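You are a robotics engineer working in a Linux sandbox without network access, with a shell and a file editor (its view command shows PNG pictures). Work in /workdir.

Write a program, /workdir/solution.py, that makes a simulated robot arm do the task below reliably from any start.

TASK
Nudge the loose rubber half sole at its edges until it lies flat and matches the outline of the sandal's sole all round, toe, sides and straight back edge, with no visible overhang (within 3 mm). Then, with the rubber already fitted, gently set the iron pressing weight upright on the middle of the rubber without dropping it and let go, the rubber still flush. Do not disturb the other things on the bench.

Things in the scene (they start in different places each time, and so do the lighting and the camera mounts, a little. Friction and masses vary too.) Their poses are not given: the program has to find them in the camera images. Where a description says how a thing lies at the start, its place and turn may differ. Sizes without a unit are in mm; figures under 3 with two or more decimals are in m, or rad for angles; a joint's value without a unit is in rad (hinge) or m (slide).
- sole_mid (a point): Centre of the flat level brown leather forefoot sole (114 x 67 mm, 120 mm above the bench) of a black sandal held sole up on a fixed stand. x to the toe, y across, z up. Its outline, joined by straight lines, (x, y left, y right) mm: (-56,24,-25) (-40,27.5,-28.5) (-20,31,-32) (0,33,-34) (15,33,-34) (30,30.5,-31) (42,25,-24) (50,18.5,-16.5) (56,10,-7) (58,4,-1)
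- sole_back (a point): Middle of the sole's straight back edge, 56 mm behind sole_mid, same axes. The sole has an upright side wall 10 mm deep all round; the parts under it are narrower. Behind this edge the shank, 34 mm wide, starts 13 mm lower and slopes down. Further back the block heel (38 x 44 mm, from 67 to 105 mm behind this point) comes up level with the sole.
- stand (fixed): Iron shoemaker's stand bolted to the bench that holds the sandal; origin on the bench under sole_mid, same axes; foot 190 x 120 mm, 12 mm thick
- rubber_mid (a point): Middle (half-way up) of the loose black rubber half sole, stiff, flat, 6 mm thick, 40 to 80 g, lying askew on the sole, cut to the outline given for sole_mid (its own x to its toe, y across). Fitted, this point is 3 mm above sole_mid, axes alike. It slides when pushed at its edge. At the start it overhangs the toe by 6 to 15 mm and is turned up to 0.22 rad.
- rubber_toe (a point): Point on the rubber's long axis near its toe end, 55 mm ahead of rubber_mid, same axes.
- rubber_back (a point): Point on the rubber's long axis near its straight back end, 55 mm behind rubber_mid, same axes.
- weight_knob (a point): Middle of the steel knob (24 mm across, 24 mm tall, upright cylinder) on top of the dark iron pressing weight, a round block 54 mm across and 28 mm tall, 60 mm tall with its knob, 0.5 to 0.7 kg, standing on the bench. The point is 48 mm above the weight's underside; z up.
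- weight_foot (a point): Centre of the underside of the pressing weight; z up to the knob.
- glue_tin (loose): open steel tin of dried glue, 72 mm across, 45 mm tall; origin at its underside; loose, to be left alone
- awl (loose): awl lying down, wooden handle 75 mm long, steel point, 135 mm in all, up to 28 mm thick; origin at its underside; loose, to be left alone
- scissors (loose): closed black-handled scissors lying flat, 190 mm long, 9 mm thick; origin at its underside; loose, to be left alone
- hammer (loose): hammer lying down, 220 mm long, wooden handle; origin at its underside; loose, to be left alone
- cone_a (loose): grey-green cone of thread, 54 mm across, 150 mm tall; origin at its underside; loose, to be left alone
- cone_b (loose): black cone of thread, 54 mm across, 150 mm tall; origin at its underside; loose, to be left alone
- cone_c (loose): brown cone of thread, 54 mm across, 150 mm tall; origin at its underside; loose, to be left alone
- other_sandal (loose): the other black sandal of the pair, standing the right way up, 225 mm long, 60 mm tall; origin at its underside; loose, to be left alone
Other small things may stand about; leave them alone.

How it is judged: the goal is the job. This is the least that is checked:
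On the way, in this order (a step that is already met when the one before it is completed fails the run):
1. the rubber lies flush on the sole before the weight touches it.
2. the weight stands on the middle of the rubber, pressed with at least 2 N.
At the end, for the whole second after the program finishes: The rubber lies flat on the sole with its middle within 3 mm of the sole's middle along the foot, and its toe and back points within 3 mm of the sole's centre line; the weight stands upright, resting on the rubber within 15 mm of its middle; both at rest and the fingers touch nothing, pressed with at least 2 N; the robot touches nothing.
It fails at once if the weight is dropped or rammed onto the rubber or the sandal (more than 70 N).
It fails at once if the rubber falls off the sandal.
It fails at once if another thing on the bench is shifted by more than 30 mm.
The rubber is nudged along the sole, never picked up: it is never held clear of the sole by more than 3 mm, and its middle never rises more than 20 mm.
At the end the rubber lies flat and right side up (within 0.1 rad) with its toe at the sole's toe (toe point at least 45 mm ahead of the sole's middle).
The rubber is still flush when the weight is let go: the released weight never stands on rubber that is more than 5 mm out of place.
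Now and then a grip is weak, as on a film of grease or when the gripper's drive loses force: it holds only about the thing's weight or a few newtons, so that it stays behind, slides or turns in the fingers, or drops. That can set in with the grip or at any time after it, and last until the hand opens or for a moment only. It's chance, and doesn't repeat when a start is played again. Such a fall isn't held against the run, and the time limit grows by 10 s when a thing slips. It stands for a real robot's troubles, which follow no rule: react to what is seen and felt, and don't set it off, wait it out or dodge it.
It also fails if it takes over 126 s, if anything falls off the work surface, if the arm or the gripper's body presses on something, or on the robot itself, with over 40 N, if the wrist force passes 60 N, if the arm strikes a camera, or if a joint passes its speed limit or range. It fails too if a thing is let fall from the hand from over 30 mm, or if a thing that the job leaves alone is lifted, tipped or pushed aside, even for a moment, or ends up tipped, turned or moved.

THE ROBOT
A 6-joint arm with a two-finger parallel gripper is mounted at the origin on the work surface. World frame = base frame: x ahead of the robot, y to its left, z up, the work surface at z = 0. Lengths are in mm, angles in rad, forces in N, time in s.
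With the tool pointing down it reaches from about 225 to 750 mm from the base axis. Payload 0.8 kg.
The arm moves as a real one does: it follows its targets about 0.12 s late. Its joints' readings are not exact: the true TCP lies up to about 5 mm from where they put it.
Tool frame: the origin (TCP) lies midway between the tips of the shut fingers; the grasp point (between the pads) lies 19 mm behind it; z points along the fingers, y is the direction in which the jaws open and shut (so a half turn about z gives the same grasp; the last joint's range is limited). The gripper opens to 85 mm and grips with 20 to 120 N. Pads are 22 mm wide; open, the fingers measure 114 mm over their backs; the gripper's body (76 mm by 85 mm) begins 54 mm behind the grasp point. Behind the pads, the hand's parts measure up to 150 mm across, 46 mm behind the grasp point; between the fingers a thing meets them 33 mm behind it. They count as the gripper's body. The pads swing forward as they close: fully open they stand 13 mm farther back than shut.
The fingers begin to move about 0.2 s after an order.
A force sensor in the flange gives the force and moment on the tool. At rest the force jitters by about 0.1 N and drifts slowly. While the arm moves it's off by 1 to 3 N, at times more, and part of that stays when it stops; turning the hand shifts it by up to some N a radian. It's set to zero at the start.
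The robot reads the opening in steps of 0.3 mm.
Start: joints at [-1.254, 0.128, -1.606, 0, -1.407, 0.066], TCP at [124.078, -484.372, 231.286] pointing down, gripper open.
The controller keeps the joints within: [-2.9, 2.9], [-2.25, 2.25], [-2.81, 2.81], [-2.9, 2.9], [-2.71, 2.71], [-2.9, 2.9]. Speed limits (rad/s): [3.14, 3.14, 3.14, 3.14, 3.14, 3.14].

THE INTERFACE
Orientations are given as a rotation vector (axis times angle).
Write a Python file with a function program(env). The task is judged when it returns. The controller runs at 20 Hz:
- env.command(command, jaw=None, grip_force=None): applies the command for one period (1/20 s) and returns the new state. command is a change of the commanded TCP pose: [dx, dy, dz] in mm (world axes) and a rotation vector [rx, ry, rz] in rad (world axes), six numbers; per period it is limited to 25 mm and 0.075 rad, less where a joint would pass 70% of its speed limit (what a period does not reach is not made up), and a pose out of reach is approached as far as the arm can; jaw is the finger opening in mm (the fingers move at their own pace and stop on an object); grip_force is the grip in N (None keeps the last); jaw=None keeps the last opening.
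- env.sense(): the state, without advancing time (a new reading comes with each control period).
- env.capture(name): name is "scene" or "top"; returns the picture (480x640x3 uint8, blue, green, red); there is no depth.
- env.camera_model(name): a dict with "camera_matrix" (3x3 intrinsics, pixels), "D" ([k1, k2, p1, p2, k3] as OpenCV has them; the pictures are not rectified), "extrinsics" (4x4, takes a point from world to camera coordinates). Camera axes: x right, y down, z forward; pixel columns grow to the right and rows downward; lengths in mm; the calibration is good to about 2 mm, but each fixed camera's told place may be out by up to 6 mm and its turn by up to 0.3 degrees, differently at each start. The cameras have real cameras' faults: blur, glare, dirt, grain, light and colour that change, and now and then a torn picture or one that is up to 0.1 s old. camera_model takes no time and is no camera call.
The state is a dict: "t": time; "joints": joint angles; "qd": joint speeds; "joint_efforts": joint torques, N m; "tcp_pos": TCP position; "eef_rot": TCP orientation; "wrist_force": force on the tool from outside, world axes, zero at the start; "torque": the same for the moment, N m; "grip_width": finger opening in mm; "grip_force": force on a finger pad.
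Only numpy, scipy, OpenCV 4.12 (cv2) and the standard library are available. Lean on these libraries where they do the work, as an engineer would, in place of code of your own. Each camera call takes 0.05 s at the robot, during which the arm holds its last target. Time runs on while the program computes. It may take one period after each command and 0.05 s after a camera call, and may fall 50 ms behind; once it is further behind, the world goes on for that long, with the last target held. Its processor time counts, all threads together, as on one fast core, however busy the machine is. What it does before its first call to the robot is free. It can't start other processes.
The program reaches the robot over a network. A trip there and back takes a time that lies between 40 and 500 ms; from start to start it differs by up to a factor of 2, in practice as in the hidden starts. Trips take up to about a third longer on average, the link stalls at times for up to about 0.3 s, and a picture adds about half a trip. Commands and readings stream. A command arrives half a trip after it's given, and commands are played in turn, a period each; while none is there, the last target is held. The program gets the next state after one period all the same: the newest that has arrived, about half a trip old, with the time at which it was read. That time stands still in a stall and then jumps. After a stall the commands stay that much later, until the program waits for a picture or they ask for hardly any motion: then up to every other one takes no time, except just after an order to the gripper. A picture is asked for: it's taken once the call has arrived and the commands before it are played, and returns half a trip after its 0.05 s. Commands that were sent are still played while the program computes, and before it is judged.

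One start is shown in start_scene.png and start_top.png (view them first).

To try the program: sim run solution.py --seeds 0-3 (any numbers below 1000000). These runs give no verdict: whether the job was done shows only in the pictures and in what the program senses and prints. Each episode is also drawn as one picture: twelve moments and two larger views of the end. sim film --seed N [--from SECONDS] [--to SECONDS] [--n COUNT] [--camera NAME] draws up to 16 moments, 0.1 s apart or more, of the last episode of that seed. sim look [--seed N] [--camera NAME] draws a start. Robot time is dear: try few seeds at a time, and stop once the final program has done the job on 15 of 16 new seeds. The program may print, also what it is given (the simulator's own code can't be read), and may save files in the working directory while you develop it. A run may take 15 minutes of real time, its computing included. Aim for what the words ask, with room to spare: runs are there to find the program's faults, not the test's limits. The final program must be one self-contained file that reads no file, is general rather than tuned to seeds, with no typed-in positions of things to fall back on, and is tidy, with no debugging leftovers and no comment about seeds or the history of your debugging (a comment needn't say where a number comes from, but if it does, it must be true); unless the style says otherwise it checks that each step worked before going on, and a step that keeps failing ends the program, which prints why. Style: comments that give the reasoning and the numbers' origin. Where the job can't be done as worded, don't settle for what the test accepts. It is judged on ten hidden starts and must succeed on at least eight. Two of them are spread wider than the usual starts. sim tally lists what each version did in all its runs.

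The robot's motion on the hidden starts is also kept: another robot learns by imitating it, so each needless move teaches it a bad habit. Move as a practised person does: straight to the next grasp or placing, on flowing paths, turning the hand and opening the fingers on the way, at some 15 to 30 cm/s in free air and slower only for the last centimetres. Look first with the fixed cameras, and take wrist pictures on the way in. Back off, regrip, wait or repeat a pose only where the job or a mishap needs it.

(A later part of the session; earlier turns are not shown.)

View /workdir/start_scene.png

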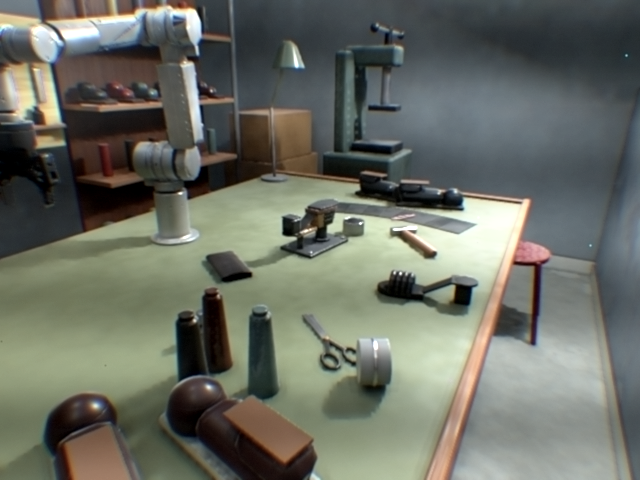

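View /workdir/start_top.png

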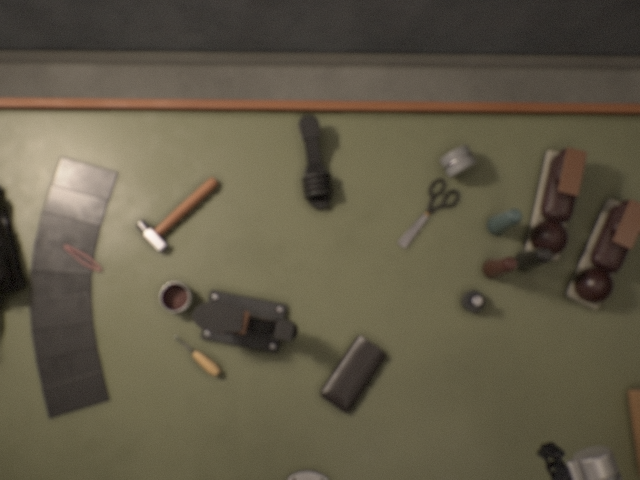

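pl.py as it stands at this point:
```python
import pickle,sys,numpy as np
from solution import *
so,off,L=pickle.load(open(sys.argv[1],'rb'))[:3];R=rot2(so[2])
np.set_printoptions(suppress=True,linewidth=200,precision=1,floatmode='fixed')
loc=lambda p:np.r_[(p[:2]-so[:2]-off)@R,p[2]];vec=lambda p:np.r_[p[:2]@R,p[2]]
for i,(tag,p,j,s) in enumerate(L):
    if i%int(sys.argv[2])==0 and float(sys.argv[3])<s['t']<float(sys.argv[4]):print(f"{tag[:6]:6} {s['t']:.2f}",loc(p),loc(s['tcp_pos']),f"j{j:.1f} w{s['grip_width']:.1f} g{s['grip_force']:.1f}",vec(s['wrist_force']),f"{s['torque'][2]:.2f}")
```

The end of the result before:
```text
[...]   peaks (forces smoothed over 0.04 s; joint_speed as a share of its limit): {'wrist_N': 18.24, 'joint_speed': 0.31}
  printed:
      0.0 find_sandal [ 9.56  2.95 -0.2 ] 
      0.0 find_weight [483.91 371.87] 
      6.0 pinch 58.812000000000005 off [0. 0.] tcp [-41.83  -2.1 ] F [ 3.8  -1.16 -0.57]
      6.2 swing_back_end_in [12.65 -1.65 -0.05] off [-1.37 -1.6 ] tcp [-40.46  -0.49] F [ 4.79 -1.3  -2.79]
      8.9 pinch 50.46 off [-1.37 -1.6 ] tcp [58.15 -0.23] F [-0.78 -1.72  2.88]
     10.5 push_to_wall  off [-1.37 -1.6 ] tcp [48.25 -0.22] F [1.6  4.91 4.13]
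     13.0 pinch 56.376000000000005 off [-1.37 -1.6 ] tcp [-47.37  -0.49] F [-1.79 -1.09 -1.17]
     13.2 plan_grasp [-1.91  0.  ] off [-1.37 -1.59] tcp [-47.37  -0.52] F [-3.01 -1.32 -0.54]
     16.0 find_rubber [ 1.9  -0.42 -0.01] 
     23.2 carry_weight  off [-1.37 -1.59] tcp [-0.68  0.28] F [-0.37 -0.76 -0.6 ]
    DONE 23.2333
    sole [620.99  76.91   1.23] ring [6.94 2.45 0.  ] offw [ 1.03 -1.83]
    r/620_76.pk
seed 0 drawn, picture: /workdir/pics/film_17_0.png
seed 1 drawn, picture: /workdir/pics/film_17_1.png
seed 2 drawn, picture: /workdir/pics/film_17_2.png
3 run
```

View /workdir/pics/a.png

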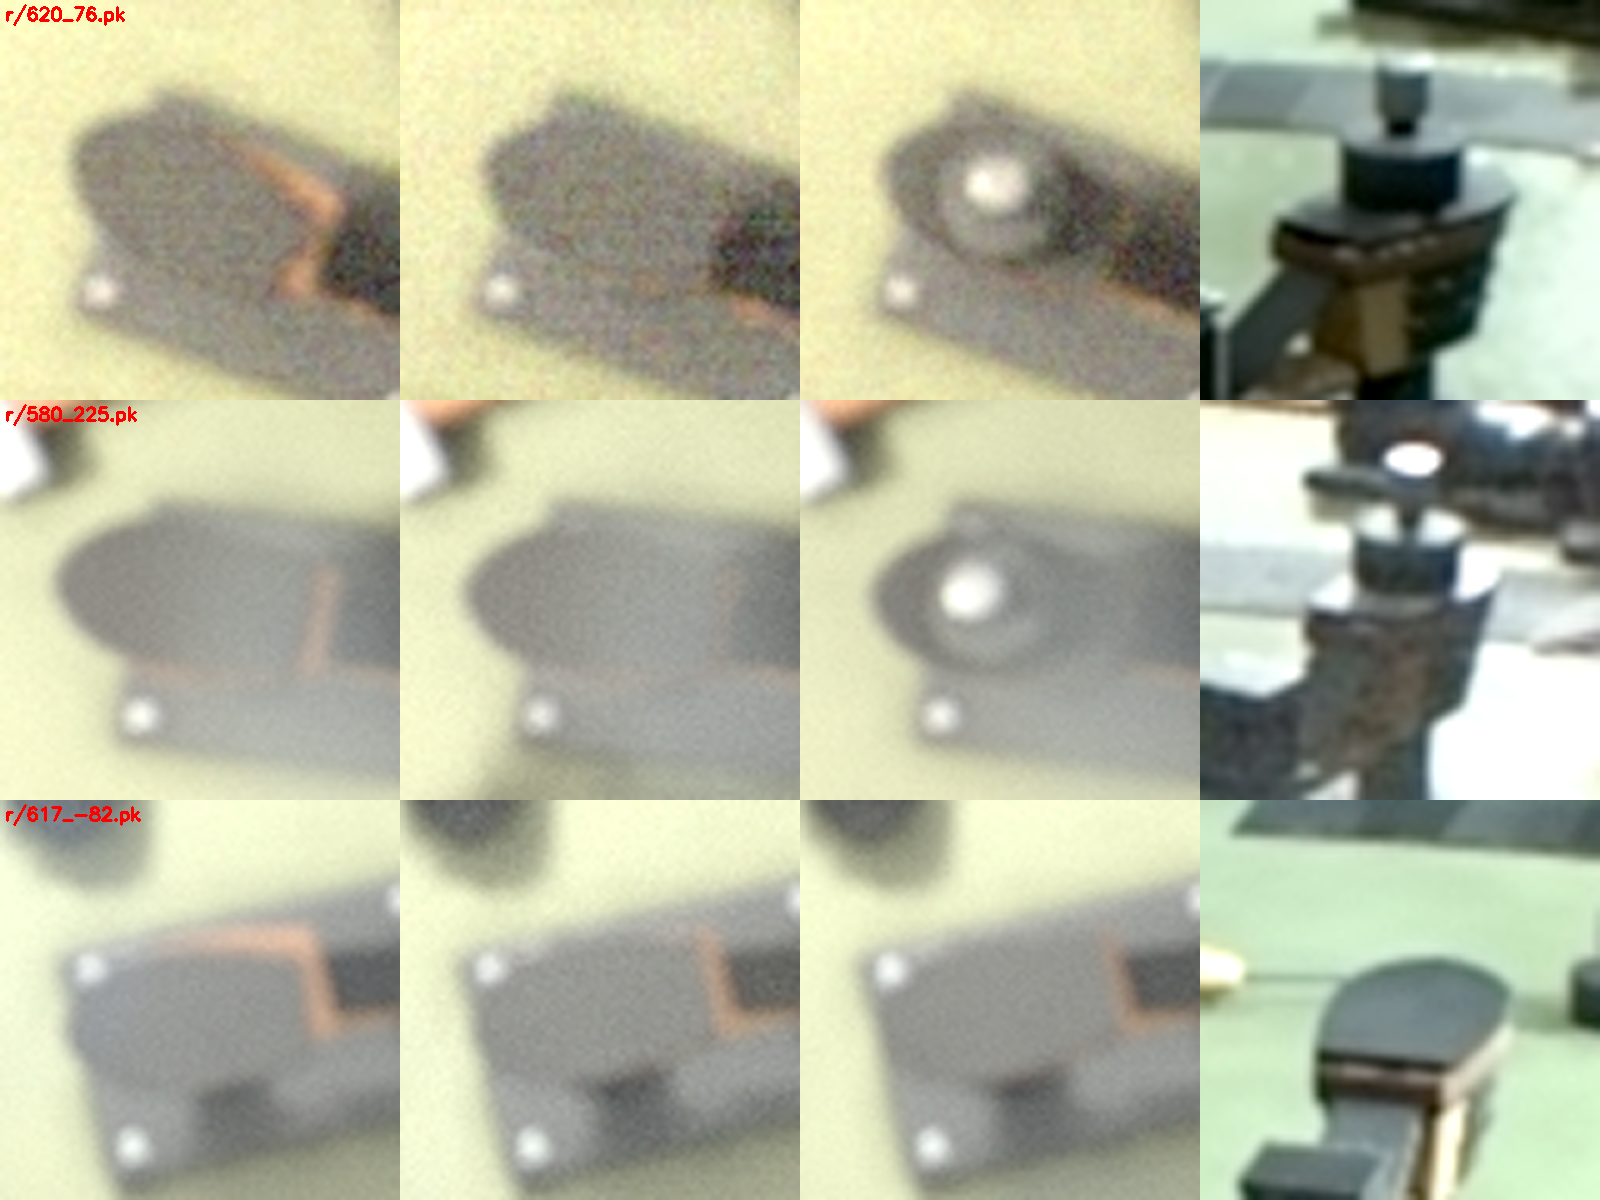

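```bash
cd /workdir; python3 pl.py r/580_225.pk 1 9.6 12; echo;  python3 pl.py r/617_-82.pk 1 8.9 11.8; echo; python3 pl.py r/617_-82.pk 2 34 37;echo; python3 pl.py r/620_76.pk 2 16 24
```

```text
pinch  9.63 [ 56.3   0.0 106.2] [ 55.9  -0.7 103.3] j49.0 w73.8 g0.0 [-0.5 -1.9 -0.3] 0.00
pinch  9.68 [ 56.3   0.0 106.2] [ 56.0  -0.4 104.0] j46.8 w71.7 g0.0 [-1.0 -1.9 -0.2] 0.01
pinch  9.72 [ 56.3   0.0 106.2] [ 56.0  -0.2 104.4] j44.5 w69.3 g0.0 [-0.9 -1.7 -0.7] -0.01
pinch  9.77 [ 56.3   0.0 106.2] [ 55.9  -0.0 104.7] j42.3 w67.2 g0.0 [-0.7 -1.4 -0.3] 0.01
pinch  9.83 [ 56.3   0.0 106.2] [ 55.7   0.3 105.1] j42.3 w64.7 g0.1 [-0.6 -2.2 -0.1] -0.01
pinch  9.88 [ 56.3   0.0 106.2] [ 55.7   0.3 105.4] j42.3 w62.6 g0.2 [-0.7 -2.1 -0.1] 0.01
pinch  9.93 [ 56.3   0.0 106.2] [ 55.7   0.2 105.9] j42.3 w60.2 g0.2 [-0.5 -1.7  0.2] -0.00
pinch  9.98 [ 56.3   0.0 106.2] [ 55.8   0.1 106.2] j42.3 w58.1 g0.2 [-0.7 -2.0  0.3] 0.00
pinch  10.03 [ 56.3   0.0 106.2] [ 55.9  -0.0 106.4] j42.3 w55.7 g0.3 [-0.4 -1.9  0.1] 0.01
pinch  10.05 [ 56.3   0.0 106.2] [ 55.9  -0.0 106.4] j42.3 w54.6 g0.3 [-0.3 -2.2  0.3] 0.00
pinch  10.10 [ 56.3   0.0 106.2] [ 55.9  -0.1 106.5] j42.3 w52.2 g5.2 [-0.5 -2.3  3.7] 0.04
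pinch  10.18 [ 56.3   0.0 106.2] [ 55.9  -0.1 107.2] j42.3 w49.8 g17.8 [-1.6 -1.8  2.2] 0.00
pinch  10.23 [ 56.3   0.0 106.2] [ 55.9  -0.1 107.2] j42.3 w49.8 g17.3 [-2.6 -1.5  3.5] 0.00
pinch  10.28 [ 56.3  -0.0 106.2] [ 55.9  -0.1 107.2] j42.3 w49.8 g17.3 [-2.4 -1.6  3.5] -0.00
       10.29 [ 56.3  -0.0 106.2] [ 55.9  -0.1 107.2] j50.4 w49.8 g17.3 [-2.7 -1.5  3.5] -0.00
push_t 10.34 [ 55.6  -0.0 106.2] [ 55.9  -0.1 107.2] j50.4 w49.8 g17.3 [-2.7 -1.5  3.5] 0.01
push_t 10.43 [ 54.3  -0.0 106.2] [ 55.9  -0.1 107.2] j50.4 w49.8 g17.3 [-2.8 -1.5  3.5] -0.01
push_t 10.47 [ 53.1  -0.0 106.2] [ 55.9  -0.1 107.2] j50.4 w49.8 g17.3 [-2.8 -1.5  3.7] 0.00
push_t 10.53 [ 51.8  -0.0 106.2] [ 55.9  -0.1 107.2] j50.4 w49.8 g17.3 [-2.7 -1.4  3.5] -0.01
push_t 10.55 [ 50.9  -0.0 106.2] [ 55.9  -0.1 107.2] j50.4 w49.8 g17.3 [-2.5 -1.6  3.6] -0.02
push_t 10.60 [ 50.7  -0.0 106.2] [ 55.9  -0.1 107.2] j50.4 w49.8 g17.3 [-2.5 -1.7  3.8] -0.01
push_t 10.67 [ 50.4  -0.0 106.2] [ 55.9  -0.1 107.2] j50.4 w49.8 g17.3 [-2.6 -1.5  3.6] -0.01
push_t 10.72 [ 50.2  -0.0 106.2] [ 55.9  -0.1 107.2] j50.4 w49.8 g17.3 [-2.9 -1.2  3.6] -0.01
push_t 10.78 [ 49.9  -0.0 106.2] [ 55.9  -0.1 107.2] j50.4 w49.8 g17.3 [-2.7 -0.9  3.9] -0.01
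push_t 10.82 [ 49.7  -0.0 106.2] [ 55.8  -0.2 107.2] j50.4 w49.8 g17.7 [-1.6 -0.5  5.7] -0.03
push_t 10.88 [ 49.4  -0.0 106.2] [ 55.8  -0.2 107.0] j50.4 w50.5 g13.1 [ 1.2 -0.8  5.4] -0.04
push_t 10.93 [ 49.2  -0.0 106.2] [ 55.6  -0.1 107.1] j50.4 w50.5 g13.8 [ 2.6 -1.6  3.5] 0.01
push_t 10.95 [ 48.9  -0.0 106.2] [ 55.2  -0.1 107.1] j50.4 w50.5 g13.9 [ 2.8 -2.2  3.5] 0.00
push_t 11.00 [ 49.8  -0.0 106.2] [ 54.1   0.0 107.1] j50.4 w50.5 g13.9 [ 2.8 -2.4  3.3] 0.02
push_t 11.08 [ 51.8  -0.0 106.2] [ 52.5   0.1 107.0] j50.4 w50.5 g14.0 [ 2.5 -1.8  3.7] 0.02
push_t 11.13 [ 53.8  -0.0 106.2] [ 51.9   0.1 107.0] j50.4 w50.5 g14.0 [ 2.6 -1.5  4.4] 0.02
push_t 11.18 [ 55.8  -0.0 106.2] [ 51.4   0.1 107.0] j50.4 w50.5 g14.1 [ 3.2 -1.4  4.3] 0.02
push_t 11.23 [ 57.0  -0.0 106.2] [ 51.0   0.1 107.0] j50.4 w50.5 g14.1 [ 3.5 -1.3  4.7] 0.00
push_t 11.25 [ 57.2  -0.0 106.2] [ 50.9   0.1 107.0] j50.4 w50.5 g14.1 [ 3.2 -1.2  4.7] 0.03
let_go 11.30 [ 57.2  -0.0 106.2] [ 50.6   0.0 107.0] j85.0 w50.5 g14.1 [ 3.1 -1.0  4.8] 0.03
let_go 11.38 [ 57.2  -0.0 106.2] [ 50.2  -0.0 107.0] j85.0 w50.5 g14.1 [ 3.1 -1.0  4.7] 0.02
let_go 11.43 [ 57.2  -0.0 106.2] [ 50.2   0.0 107.0] j85.0 w50.5 g14.0 [ 3.1 -1.4  4.7] 0.03
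let_go 11.47 [ 57.2  -0.0 106.2] [ 50.2  -0.0 107.0] j85.0 w50.5 g13.7 [ 1.6 -0.2  4.2] 0.01
let_go 11.53 [ 57.2  -0.0 106.2] [ 50.2  -0.0 107.0] j85.0 w50.5 g12.9 [-1.2  0.1  5.1] 0.04
       11.57 [ 56.3  -0.0 106.1] [ 50.4  -0.1 106.9] j85.0 w50.5 g12.1 [-3.4  0.1  5.7] -0.02
       11.62 [ 53.7  -0.0 105.9] [ 51.0  -0.4 106.9] j85.0 w50.5 g11.7 [-4.9  0.2  6.6] -0.03
       11.68 [ 49.3  -0.0 105.5] [ 52.2  -0.8 106.9] j85.0 w50.5 g11.6 [-5.0 -0.7  7.1] -0.04
       11.72 [ 43.2  -0.1 105.1] [ 52.7  -0.9 106.8] j85.0 w50.5 g11.6 [-4.9 -0.9  6.9] -0.05
       11.78 [ 35.8  -0.1 104.5] [ 52.8  -1.0 106.9] j85.0 w50.5 g11.6 [-4.9 -0.9  6.7] -0.05
       11.83 [ 28.4  -0.1 103.9] [ 52.9  -1.0 106.9] j85.0 w50.5 g11.6 [-5.0 -0.8  6.3] -0.05
       11.88 [ 20.9  -0.2 103.3] [ 53.6  -0.7 106.4] j85.0 w56.4 g0.0 [-1.0 -2.1  0.2] 0.01
       11.93 [ 13.4  -0.2 102.7] [ 54.3  -0.3 105.8] j85.0 w63.3 g0.0 [-0.2 -2.6 -0.0] 0.01
       11.97 [  5.9  -0.3 102.1] [ 54.5  -0.1 105.6] j85.0 w68.2 g0.0 [-0.2 -1.9 -0.8] -0.01

pinch  8.92 [ 57.9   0.1 106.2] [ 57.4   0.1 105.6] j42.3 w64.4 g0.0 [ 0.4  0.6 -0.2] -0.01
pinch  8.96 [ 57.9   0.1 106.2] [ 57.4   0.1 106.0] j42.3 w62.6 g0.0 [ 0.5  0.4 -0.4] -0.01
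pinch  9.01 [ 57.9   0.1 106.2] [ 57.4   0.1 106.4] j42.3 w60.2 g0.0 [ 0.3  0.1 -0.4] -0.00
pinch  9.05 [ 57.9   0.1 106.2] [ 57.4   0.1 106.5] j42.3 w58.1 g0.0 [ 0.2 -0.2 -0.4] -0.01
pinch  9.10 [ 57.9   0.1 106.2] [ 57.4   0.0 106.6] j42.3 w56.0 g0.2 [ 0.3 -0.3  0.0] 0.02
pinch  9.15 [ 57.9   0.1 106.2] [ 57.5  -0.1 106.7] j42.3 w53.6 g0.3 [ 0.0 -0.6  0.4] -0.00
pinch  9.21 [ 57.9   0.1 106.2] [ 57.4  -0.2 107.0] j42.3 w51.5 g7.8 [-0.6  0.5  2.3] -0.01
pinch  9.25 [ 57.9   0.0 106.2] [ 57.4  -0.2 107.3] j42.3 w50.1 g17.9 [-0.4  0.3  2.6] -0.00
pinch  9.31 [ 57.9   0.0 106.2] [ 57.3  -0.2 107.4] j42.3 w49.8 g17.7 [-0.4  0.9  3.2] -0.00
pinch  9.36 [ 57.9   0.0 106.2] [ 57.3  -0.2 107.4] j42.3 w49.8 g17.6 [-0.6  1.0  3.3] -0.01
       9.42 [ 57.9   0.0 106.2] [ 57.3  -0.2 107.4] j50.4 w49.8 g17.6 [-0.5  0.9  3.4] -0.02
push_t 9.44 [ 57.2   0.0 106.2] [ 57.3  -0.2 107.4] j50.4 w49.8 g17.6 [-0.5  1.1  3.3] -0.02
push_t 9.52 [ 56.0   0.0 106.2] [ 57.3  -0.2 107.4] j50.4 w49.8 g17.6 [-0.5  0.9  3.5] -0.00
push_t 9.56 [ 54.7   0.0 106.2] [ 57.3  -0.2 107.4] j50.4 w49.8 g17.6 [-0.6  0.7  3.5] 0.00
push_t 9.59 [ 53.5   0.0 106.2] [ 57.3  -0.2 107.4] j50.4 w49.8 g17.6 [-0.6  0.9  3.4] -0.01
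push_t 9.66 [ 52.2   0.0 106.2] [ 57.3  -0.2 107.4] j50.4 w49.8 g17.6 [-0.6  1.2  3.5] 0.01
push_t 9.72 [ 51.3   0.0 106.2] [ 57.3  -0.2 107.4] j50.4 w49.8 g17.6 [-0.6  0.8  3.4] 0.00
push_t 9.76 [ 51.0   0.0 106.2] [ 57.3  -0.2 107.4] j50.4 w49.8 g17.6 [-0.6  1.0  3.4] -0.00
push_t 9.81 [ 50.7   0.0 106.2] [ 57.3  -0.2 107.4] j50.4 w49.8 g17.7 [-0.6  0.9  3.7] -0.00
push_t 9.87 [ 50.5   0.0 106.2] [ 57.2  -0.2 107.3] j50.4 w49.8 g18.5 [2.1 1.3 6.2] -0.04
push_t 9.91 [ 50.2   0.0 106.2] [ 57.1  -0.1 107.3] j50.4 w49.8 g18.9 [3.7 1.8 6.4] -0.06
push_t 9.96 [ 50.0   0.0 106.2] [ 56.8  -0.3 107.2] j50.4 w50.5 g14.9 [4.1 1.2 6.1] -0.04
push_t 10.02 [ 49.7   0.0 106.2] [ 55.9  -0.5 107.2] j50.4 w50.5 g15.1 [4.2 0.4 5.3] 0.00
push_t 10.07 [ 49.5   0.0 106.2] [ 54.9  -0.6 107.2] j50.4 w50.5 g15.1 [ 3.9 -0.2  5.6] -0.01
push_t 10.11 [ 49.2   0.0 106.2] [ 54.2  -0.7 107.2] j50.4 w50.5 g15.1 [3.9 0.2 6.2] 0.01
push_t 10.16 [ 49.0   0.0 106.2] [ 53.7  -0.8 107.2] j50.4 w50.5 g15.1 [ 3.5 -0.1  6.1] 0.02
push_t 10.19 [ 48.7   0.0 106.2] [ 53.4  -0.8 107.2] j50.4 w50.5 g15.1 [ 4.1 -0.6  6.0] 0.02
push_t 10.22 [ 48.5   0.0 106.2] [ 53.2  -0.8 107.2] j50.4 w50.5 g15.1 [ 3.7 -0.4  5.6] 0.01
push_t 10.27 [ 48.2   0.0 106.2] [ 53.0  -0.8 107.2] j50.4 w50.5 g15.1 [ 3.6 -0.4  5.6] 0.00
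push_t 10.33 [ 48.0   0.0 106.2] [ 52.7  -0.8 107.2] j50.4 w50.5 g15.1 [ 3.8 -0.3  5.5] 0.03
push_t 10.37 [ 47.7   0.0 106.2] [ 52.6  -0.8 107.2] j50.4 w50.5 g15.1 [ 3.7 -0.2  5.6] 0.03
push_t 10.42 [ 47.5   0.0 106.2] [ 52.3  -0.8 107.2] j50.4 w50.5 g15.1 [ 4.0 -0.3  5.6] 0.01
push_t 10.51 [ 47.2   0.0 106.2] [ 51.9  -0.8 107.2] j50.4 w50.5 g15.1 [ 4.0 -0.8  5.9] 0.02
push_t 10.56 [ 47.0   0.0 106.2] [ 51.6  -0.8 107.2] j50.4 w50.5 g15.1 [ 4.1 -0.3  5.5] 0.00
push_t 10.61 [ 46.7   0.0 106.2] [ 51.4  -0.8 107.2] j50.4 w50.5 g15.1 [ 4.1 -0.7  5.4] -0.01
push_t 10.66 [ 46.5   0.0 106.2] [ 51.1  -0.8 107.2] j50.4 w50.5 g15.1 [ 4.1 -0.4  5.7] 0.01
push_t 10.72 [ 46.2   0.0 106.2] [ 50.9  -0.8 107.2] j50.4 w50.5 g15.4 [ 4.8 -0.1  5.8] 0.02
push_t 10.77 [ 46.0   0.0 106.2] [ 50.9  -0.8 107.2] j50.4 w50.5 g15.5 [ 5.0 -0.2  5.8] -0.01
push_t 10.81 [ 46.9   0.0 106.2] [ 50.9  -0.8 107.2] j50.4 w50.5 g15.6 [5.5 0.0 6.0] -0.01
push_t 10.87 [ 48.8   0.0 106.2] [ 50.8  -0.8 107.2] j50.4 w50.5 g15.8 [6.2 0.0 6.2] -0.06
push_t 10.90 [ 50.8   0.0 106.2] [ 50.8  -0.8 107.2] j50.4 w50.5 g15.9 [ 6.3 -0.2  6.5] -0.05
push_t 10.95 [ 52.5   0.0 106.2] [ 50.8  -0.8 107.2] j50.4 w50.5 g16.0 [ 6.9 -0.1  6.5] -0.05
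push_t 10.98 [ 52.9   0.0 106.2] [ 50.8  -0.8 107.2] j50.4 w50.5 g16.1 [7.1 0.0 6.6] -0.07
let_go 11.05 [ 52.9   0.0 106.2] [ 50.8  -0.8 107.2] j85.0 w50.5 g16.3 [7.9 0.1 6.7] -0.08
let_go 11.10 [ 52.9   0.0 106.2] [ 50.8  -0.8 107.2] j85.0 w50.5 g16.5 [8.2 0.2 6.9] -0.07
let_go 11.15 [ 52.9   0.0 106.2] [ 50.8  -0.8 107.2] j85.0 w50.5 g16.4 [8.0 0.2 6.4] -0.08
let_go 11.18 [ 52.9   0.0 106.2] [ 50.8  -0.8 107.2] j85.0 w50.5 g16.4 [7.7 0.2 6.6] -0.08
let_go 11.22 [ 52.9   0.0 106.2] [ 50.9  -0.9 107.2] j85.0 w50.5 g15.3 [3.5 0.9 6.2] -0.03
       11.31 [ 52.0   0.0 106.1] [ 51.0  -0.8 107.2] j85.0 w50.5 g13.6 [-1.6 -0.4  4.7] 0.01
       11.36 [ 49.4  -0.0 105.9] [ 51.1  -0.8 107.2] j85.0 w50.5 g13.2 [-2.5 -1.1  4.6] 0.02
       11.41 [ 45.1  -0.0 105.5] [ 51.4  -0.8 107.2] j85.0 w50.5 g13.1 [-2.6 -1.2  4.6] 0.01
       11.44 [ 39.0  -0.1 105.0] [ 51.5  -0.7 107.2] j85.0 w50.5 g13.1 [-2.9 -1.3  4.9] 0.02
       11.49 [ 31.6  -0.1 104.4] [ 51.5  -0.7 107.2] j85.0 w50.5 g13.2 [-2.7 -1.7  5.0] 0.03
       11.57 [ 24.1  -0.1 103.8] [ 52.4  -0.1 106.4] j85.0 w57.4 g0.0 [ 0.1 -0.4 -0.2] -0.00
       11.61 [ 16.6  -0.2 103.2] [ 52.8   0.3 105.9] j85.0 w63.3 g0.0 [ 0.5  0.2 -0.1] -0.00
       11.64 [  9.1  -0.2 102.6] [ 52.9   0.5 105.8] j85.0 w68.2 g0.0 [-0.0 -0.1 -0.3] 0.02
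       11.69 [  1.7  -0.2 102.0] [ 52.8   0.5 105.7] j85.0 w75.2 g0.0 [ 0.5  0.1 -0.3] 0.02
       11.76 [ -5.8  -0.3 101.4] [ 50.6   0.7 105.4] j85.0 w83.5 g0.0 [ 1.0 -0.4 -0.0] 0.00
       11.78 [-13.3  -0.3 100.8] [ 49.0   0.7 105.3] j85.0 w84.9 g0.0 [ 0.9 -0.2 -0.2] -0.00

pinch  34.05 [ 50.0   0.1 105.3] [49.9  1.1 99.1] j60.2 w82.8 g0.0 [-0.2 -0.1 -0.2] 0.01
pinch  34.17 [ 50.0   0.1 106.2] [ 49.8   0.6 101.2] j55.8 w77.6 g0.0 [ 0.1 -0.2 -0.4] 0.01
pinch  34.25 [ 50.0   0.1 106.2] [ 49.7   0.3 102.7] j51.2 w73.8 g0.0 [-0.1  0.1  0.4] 0.01
pinch  34.37 [ 50.0   0.1 106.2] [ 49.6   0.1 104.4] j46.8 w68.9 g0.0 [-0.4  0.2  0.1] -0.01
pinch  34.47 [ 50.0   0.1 106.2] [ 49.6   0.1 105.6] j42.3 w64.4 g0.0 [-0.3  0.3  0.0] -0.00
pinch  34.57 [ 50.0   0.1 106.2] [ 49.6   0.1 106.4] j42.3 w59.9 g0.0 [0.2 0.1 0.3] -0.01
pinch  34.66 [ 50.0   0.1 106.2] [ 49.6   0.0 106.6] j42.3 w55.7 g0.0 [ 0.1 -0.2  0.3] 0.00
pinch  34.77 [ 50.0   0.1 106.2] [ 49.5  -0.0 107.1] j42.3 w51.2 g18.6 [0.3 1.9 3.9] 0.03
pinch  34.86 [ 50.0   0.0 106.2] [ 49.4  -0.1 107.3] j42.3 w50.5 g17.9 [-0.4  1.0  3.2] -0.00
       34.97 [ 50.0   0.0 106.2] [ 49.4  -0.1 107.3] j51.1 w50.5 g17.8 [-0.6  1.2  3.2] 0.01
push_t 35.05 [ 49.7   0.0 106.2] [ 49.4  -0.1 107.3] j51.1 w50.5 g17.8 [-0.5  1.3  3.1] 0.00
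push_t 35.16 [ 49.5   0.0 106.2] [ 49.4  -0.1 107.3] j51.1 w50.5 g17.8 [-0.5  1.2  3.2] 0.01
push_t 35.27 [ 49.0   0.0 106.2] [ 49.4  -0.1 107.3] j51.1 w50.5 g17.8 [-0.5  1.2  3.2] -0.01
push_t 35.33 [ 48.5   0.0 106.2] [ 49.4  -0.1 107.3] j51.1 w50.5 g17.8 [-0.6  1.3  3.3] -0.00
push_t 35.44 [ 48.0   0.0 106.2] [ 49.4  -0.1 107.2] j51.1 w51.2 g12.0 [0.0 0.9 2.5] -0.03
push_t 35.57 [ 47.5   0.0 106.2] [ 49.5  -0.1 107.1] j51.1 w51.2 g12.9 [0.8 1.2 4.8] -0.02
push_t 35.66 [ 47.0   0.0 106.2] [ 49.4  -0.1 107.1] j51.1 w51.2 g13.2 [1.9 1.0 6.1] 0.00
push_t 35.75 [ 46.5   0.0 106.2] [ 49.4  -0.2 107.0] j51.1 w51.2 g13.6 [2.9 2.0 7.0] -0.02
push_t 35.86 [ 46.0   0.0 106.2] [ 49.3  -0.2 107.0] j51.1 w51.2 g13.9 [4.1 2.6 7.5] -0.04
push_t 35.97 [ 45.5   0.0 106.2] [ 49.3  -0.2 107.0] j51.1 w51.2 g13.9 [4.3 2.3 7.5] -0.04
push_t 36.05 [ 46.2   0.0 106.2] [ 49.2  -0.3 107.0] j51.1 w51.2 g14.4 [5.5 2.7 8.1] -0.06
push_t 36.17 [ 50.1   0.0 106.2] [ 49.2  -0.3 107.0] j51.1 w51.2 g14.8 [6.8 3.1 8.2] -0.11
push_t 36.27 [ 51.2   0.0 106.2] [ 49.1  -0.3 107.0] j51.1 w51.2 g15.1 [7.7 3.2 8.5] -0.13
let_go 36.37 [ 51.2   0.0 106.2] [ 49.1  -0.3 107.0] j85.0 w51.2 g15.3 [8.1 3.6 8.8] -0.15
let_go 36.42 [ 51.2   0.0 106.2] [ 49.1  -0.3 107.0] j85.0 w51.2 g15.2 [8.0 3.3 8.6] -0.14
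       36.57 [ 50.3   0.0 106.1] [ 49.3  -0.3 107.0] j85.0 w51.2 g12.8 [-0.7  2.0  6.4] -0.01
       36.65 [ 43.3  -0.0 105.5] [ 49.3  -0.3 107.0] j85.0 w51.2 g12.4 [-1.6  1.5  6.0] 0.00
       36.76 [ 29.8  -0.1 104.4] [ 49.7  -0.2 106.5] j85.0 w57.1 g0.0 [-0.2 -0.0  0.4] 0.02
       36.85 [ 14.9  -0.2 103.1] [ 50.3   0.2 105.9] j85.0 w69.9 g0.0 [ 0.0 -0.1 -0.0] -0.03
       36.97 [ -0.1  -0.2 101.9] [ 49.3   0.4 105.7] j85.0 w84.6 g0.0 [1.3 0.2 0.7] 0.01

carry_ 16.66 [231.5 228.5  37.0] [231.3 228.3  37.6] j56.0 w56.0 g0.0 [-0.5 -0.2 -0.0] 0.02
carry_ 16.75 [231.5 228.5  37.0] [231.3 228.3  37.6] j14.0 w56.0 g0.0 [-0.8  0.0  0.0] 0.01
carry_ 16.79 [231.5 228.5  37.0] [231.3 228.3  37.6] j14.0 w56.0 g0.0 [-0.9 -0.1 -0.1] 0.01
carry_ 16.98 [231.5 228.5  37.0] [231.4 228.3  37.6] j14.0 w56.0 g0.0 [-0.9 -0.0 -0.1] 0.00
carry_ 17.07 [231.5 228.5  37.0] [231.4 228.3  37.6] j14.0 w56.0 g0.0 [-1.0 -0.1  0.0] 0.01
carry_ 17.18 [231.5 228.5  37.0] [231.4 228.3  37.6] j14.0 w56.0 g0.0 [-1.0  0.0 -0.1] 0.01
carry_ 17.27 [231.5 228.5  37.0] [231.4 228.3  37.6] j14.0 w55.3 g0.0 [-0.9  0.1 -0.1] 0.03
carry_ 17.36 [231.5 228.5  37.0] [231.4 228.3  37.6] j14.0 w44.2 g0.0 [-0.9  0.2  0.0] 0.02
carry_ 17.48 [231.5 228.5  37.0] [231.4 228.0  37.7] j14.0 w25.4 g1.1 [-0.3 -3.5  1.2] 0.01
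carry_ 17.56 [231.5 228.5  37.0] [231.6 228.0  38.0] j14.0 w21.9 g59.1 [-1.0  0.8  5.6] 0.03
carry_ 17.68 [231.5 228.5  37.9] [231.6 228.0  38.0] j14.0 w21.9 g59.1 [-1.1  0.6  5.5] 0.04
carry_ 17.77 [231.5 228.5  44.9] [231.6 228.0  38.0] j14.0 w21.9 g59.1 [-1.0  0.4  5.4] 0.02
carry_ 17.85 [231.5 228.5  58.9] [231.6 228.0  38.0] j14.0 w21.9 g59.1 [-1.2  0.4  5.5] 0.01
carry_ 17.98 [231.5 228.5  79.9] [231.6 228.0  38.0] j14.0 w21.9 g59.1 [-1.3  0.5  5.7] 0.02
carry_ 18.08 [231.5 228.5 107.0] [231.2 228.3  38.1] j14.0 w21.9 g59.0 [-0.1 -0.2 -7.1] 0.01
carry_ 18.18 [231.5 228.5 135.0] [228.5 230.1  42.6] j14.0 w21.9 g59.0 [-1.5 -0.1 -8.4] -0.01
carry_ 18.27 [231.5 228.5 160.4] [228.6 230.0  54.3] j14.0 w21.9 g59.0 [-0.9  0.0 -8.2] 0.03
carry_ 18.37 [230.1 227.1 179.7] [230.0 229.3  76.0] j14.0 w21.9 g59.0 [-1.1  0.0 -6.7] 0.01
carry_ 18.48 [225.3 222.3 193.9] [230.3 229.1 104.5] j14.0 w21.9 g59.1 [ 0.0 -0.4 -7.2] 0.01
carry_ 18.57 [216.9 214.0 203.2] [230.6 228.9 132.6] j14.0 w21.9 g59.1 [ 0.3  0.2 -7.8] 0.01
carry_ 18.66 [205.0 202.3 207.6] [230.9 228.7 154.4] j14.0 w21.9 g59.1 [-1.1 -0.3 -5.3] 0.04
carry_ 18.77 [189.2 186.7 208.0] [230.0 227.6 176.7] j14.0 w21.9 g59.1 [ 0.6  0.2 -5.5] 0.02
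carry_ 18.88 [169.6 167.4 208.0] [225.2 222.9 192.5] j14.0 w21.9 g59.1 [-0.2  1.0 -6.8] 0.01
carry_ 18.97 [149.7 147.7 208.0] [217.7 215.4 201.5] j14.0 w21.9 g59.1 [ 0.6  1.1 -6.5] 0.01
carry_ 18.97 [129.8 128.1 208.0] [217.7 215.4 201.5] j14.0 w21.9 g59.1 [ 0.6  1.1 -6.5] 0.01
carry_ 19.18 [109.8 108.4 208.0] [189.5 186.6 208.6] j14.0 w21.9 g59.1 [ 0.2  1.2 -6.8] 0.01
carry_ 19.28 [ 89.9  88.7 208.0] [171.4 169.7 208.4] j14.0 w21.9 g59.1 [-3.7 -2.6 -6.3] 0.02
carry_ 19.38 [ 70.0  69.0 208.0] [164.8 162.7 208.3] j14.0 w21.9 g59.1 [ 1.5  1.8 -7.5] 0.01
carry_ 19.48 [ 50.0  49.4 208.0] [151.0 149.0 208.3] j14.0 w21.9 g59.1 [-0.5  1.6 -6.7] 0.02
carry_ 19.58 [ 31.6  31.2 208.0] [129.5 128.0 208.3] j14.0 w21.9 g59.1 [-1.1  0.5 -7.1] 0.01
carry_ 19.68 [ 18.1  17.8 207.9] [109.1 108.2 208.4] j14.0 w21.9 g59.1 [-1.8 -0.2 -6.7] 0.04
carry_ 19.75 [  8.6   8.4 204.4] [ 95.9  94.9 208.5] j14.0 w21.9 g59.1 [-0.6  0.8 -6.2] 0.01
carry_ 19.88 [  3.1   3.0 197.2] [ 71.0  70.3 208.6] j14.0 w21.9 g59.1 [-0.4  0.9 -6.5] 0.01
carry_ 19.98 [  1.2   1.2 191.4] [ 49.5  49.1 208.5] j14.0 w21.9 g59.1 [-1.9 -0.0 -6.8] 0.02
carry_ 20.03 [  0.3   0.3 185.6] [ 40.0  39.8 208.5] j14.0 w21.9 g59.1 [-1.6  0.4 -5.8] 0.02
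carry_ 20.17 [  0.0   0.0 179.1] [ 19.5  19.8 208.1] j14.0 w21.9 g59.1 [-1.5 -0.4 -6.2] 0.01
carry_ 20.27 [ -0.0   0.0 176.0] [  9.3  10.0 205.2] j14.0 w21.9 g59.1 [-0.9  0.1 -6.2] 0.02
carry_ 20.36 [ -0.0   0.0 174.5] [  4.0   4.2 199.4] j14.0 w21.9 g59.1 [-1.8 -0.3 -6.8] 0.02
carry_ 20.48 [ -0.0   0.0 172.5] [  1.4   1.2 191.8] j14.0 w21.9 g59.1 [-0.3  0.1 -6.3] 0.01
carry_ 20.57 [ -0.0   0.0 170.5] [  0.8   0.5 186.4] j14.0 w21.9 g59.1 [-1.1  0.5 -7.0] 0.01
carry_ 20.68 [ -0.0   0.0 168.5] [  0.5   0.3 179.7] j14.0 w21.9 g59.1 [-0.3 -0.1 -7.3] 0.02
carry_ 20.77 [ -0.0   0.0 166.7] [  0.2   0.5 176.6] j14.0 w21.9 g59.1 [-0.6  0.1 -6.7] 0.03
carry_ 20.88 [ -0.0   0.0 166.0] [  0.2   0.1 175.1] j14.0 w21.9 g59.1 [-1.0  0.1 -6.4] 0.02
carry_ 20.98 [ -0.0   0.0 165.3] [  0.1  -0.2 173.4] j14.0 w21.9 g59.1 [-0.6 -0.1 -6.3] 0.00
carry_ 21.07 [ -0.0   0.0 164.6] [ -0.1  -0.2 171.2] j14.0 w21.9 g59.1 [-0.0  0.1 -6.4] 0.01
carry_ 21.17 [ -0.0   0.0 163.9] [ -0.2  -0.1 169.2] j14.0 w21.9 g59.1 [-1.1  0.5 -6.1] 0.01
carry_ 21.27 [ -0.0   0.0 163.2] [ -0.3  -0.1 167.3] j14.0 w21.9 g59.1 [-0.4  0.6 -6.6] 0.02
carry_ 21.38 [ -0.0   0.0 162.5] [ -0.3  -0.1 166.5] j14.0 w21.9 g59.1 [-0.5  0.2 -6.7] 0.00
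carry_ 21.48 [ -0.0   0.0 161.8] [ -0.3  -0.2 165.8] j14.0 w21.9 g59.1 [-0.9  0.2 -6.2] 0.01
carry_ 21.57 [ -0.0   0.0 161.1] [ -0.3  -0.2 165.2] j14.0 w21.9 g59.1 [-1.0  0.1 -6.5] 0.00
carry_ 21.68 [ -0.0   0.0 160.4] [ -0.3  -0.2 164.4] j14.0 w21.9 g59.1 [-1.0  0.3 -5.9] 0.03
carry_ 21.77 [ -0.0   0.0 159.7] [ -0.3  -0.2 164.0] j14.0 w21.9 g59.4 [-0.6  1.5 -2.9] 0.01
carry_ 21.88 [ -0.0   0.0 159.0] [ -0.2  -0.2 164.0] j14.0 w21.9 g59.7 [-1.1  3.0  1.2] -0.00
let_go 21.98 [ -0.0   0.0 164.0] [ -0.2  -0.3 164.0] j56.0 w21.9 g60.4 [-1.8  5.3  6.7] 0.00
let_go 22.07 [ -0.0   0.0 164.0] [ -0.2  -0.3 163.9] j56.0 w21.9 g60.8 [-2.4  6.4  9.9] 0.00
carry_ 22.17 [ -0.0   0.0 164.0] [ -0.2  -0.3 163.9] j56.0 w21.9 g61.2 [-2.8  7.9 13.2] 0.02
carry_ 22.28 [ -0.0   0.0 164.0] [ -0.2  -0.3 163.9] j56.0 w21.9 g61.5 [-3.1  9.3 16.5] -0.01
carry_ 22.38 [ -0.0   0.0 164.0] [ -0.2  -0.3 164.0] j56.0 w21.9 g60.5 [-1.7  4.8  5.5] -0.01
carry_ 22.46 [ -0.0   0.0 164.0] [ -0.2  -0.2 164.0] j56.0 w21.9 g59.9 [-1.3  2.8  0.7] 0.01
carry_ 22.58 [ -0.0   0.0 164.0] [ -0.3  -0.8 164.4] j56.0 w37.6 g0.0 [-1.4 -0.1 -0.3] -0.01
carry_ 22.67 [ -0.0   0.0 164.9] [ -0.3  -0.7 164.5] j56.0 w50.1 g0.0 [-1.3  0.2 -0.2] 0.01
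carry_ 22.78 [ -0.0   0.0 171.9] [ -0.4  -0.5 164.5] j56.0 w56.0 g0.0 [-1.4  0.4  0.2] 0.01
carry_ 22.85 [ -0.0   0.0 185.9] [ -0.4  -0.5 164.5] j56.0 w56.0 g0.0 [-1.2  0.1 -0.1] 0.03
carry_ 22.98 [ -0.0   0.0 204.6] [ -0.5  -0.4 164.5] j56.0 w56.0 g0.0 [-1.0  0.0  0.3] 0.03
carry_ 23.07 [ -0.0   0.0 217.6] [ -0.5  -0.3 164.7] j56.0 w56.0 g0.0 [-1.0  0.3 -0.0] 0.02
carry_ 23.18 [ -0.0   0.0 223.5] [ -0.6   0.1 167.5] j56.0 w56.0 g0.0 [-0.6  0.2 -1.1] 0.01
       23.78 [ -0.0   0.0 224.9] [ -0.4  -0.2 224.2] j56.0 w56.0 g0.0 [-1.2  0.4  0.0] 0.01
       23.88 [ -0.1   0.0 231.8] [ -0.4  -0.1 224.2] j56.0 w56.0 g0.0 [-1.1  0.2  0.2] 0.02
       23.95 [ -1.7   0.6 244.1] [ -0.4  -0.1 224.2] j56.0 w56.0 g0.0 [-1.0  0.4  0.2] 0.04
```

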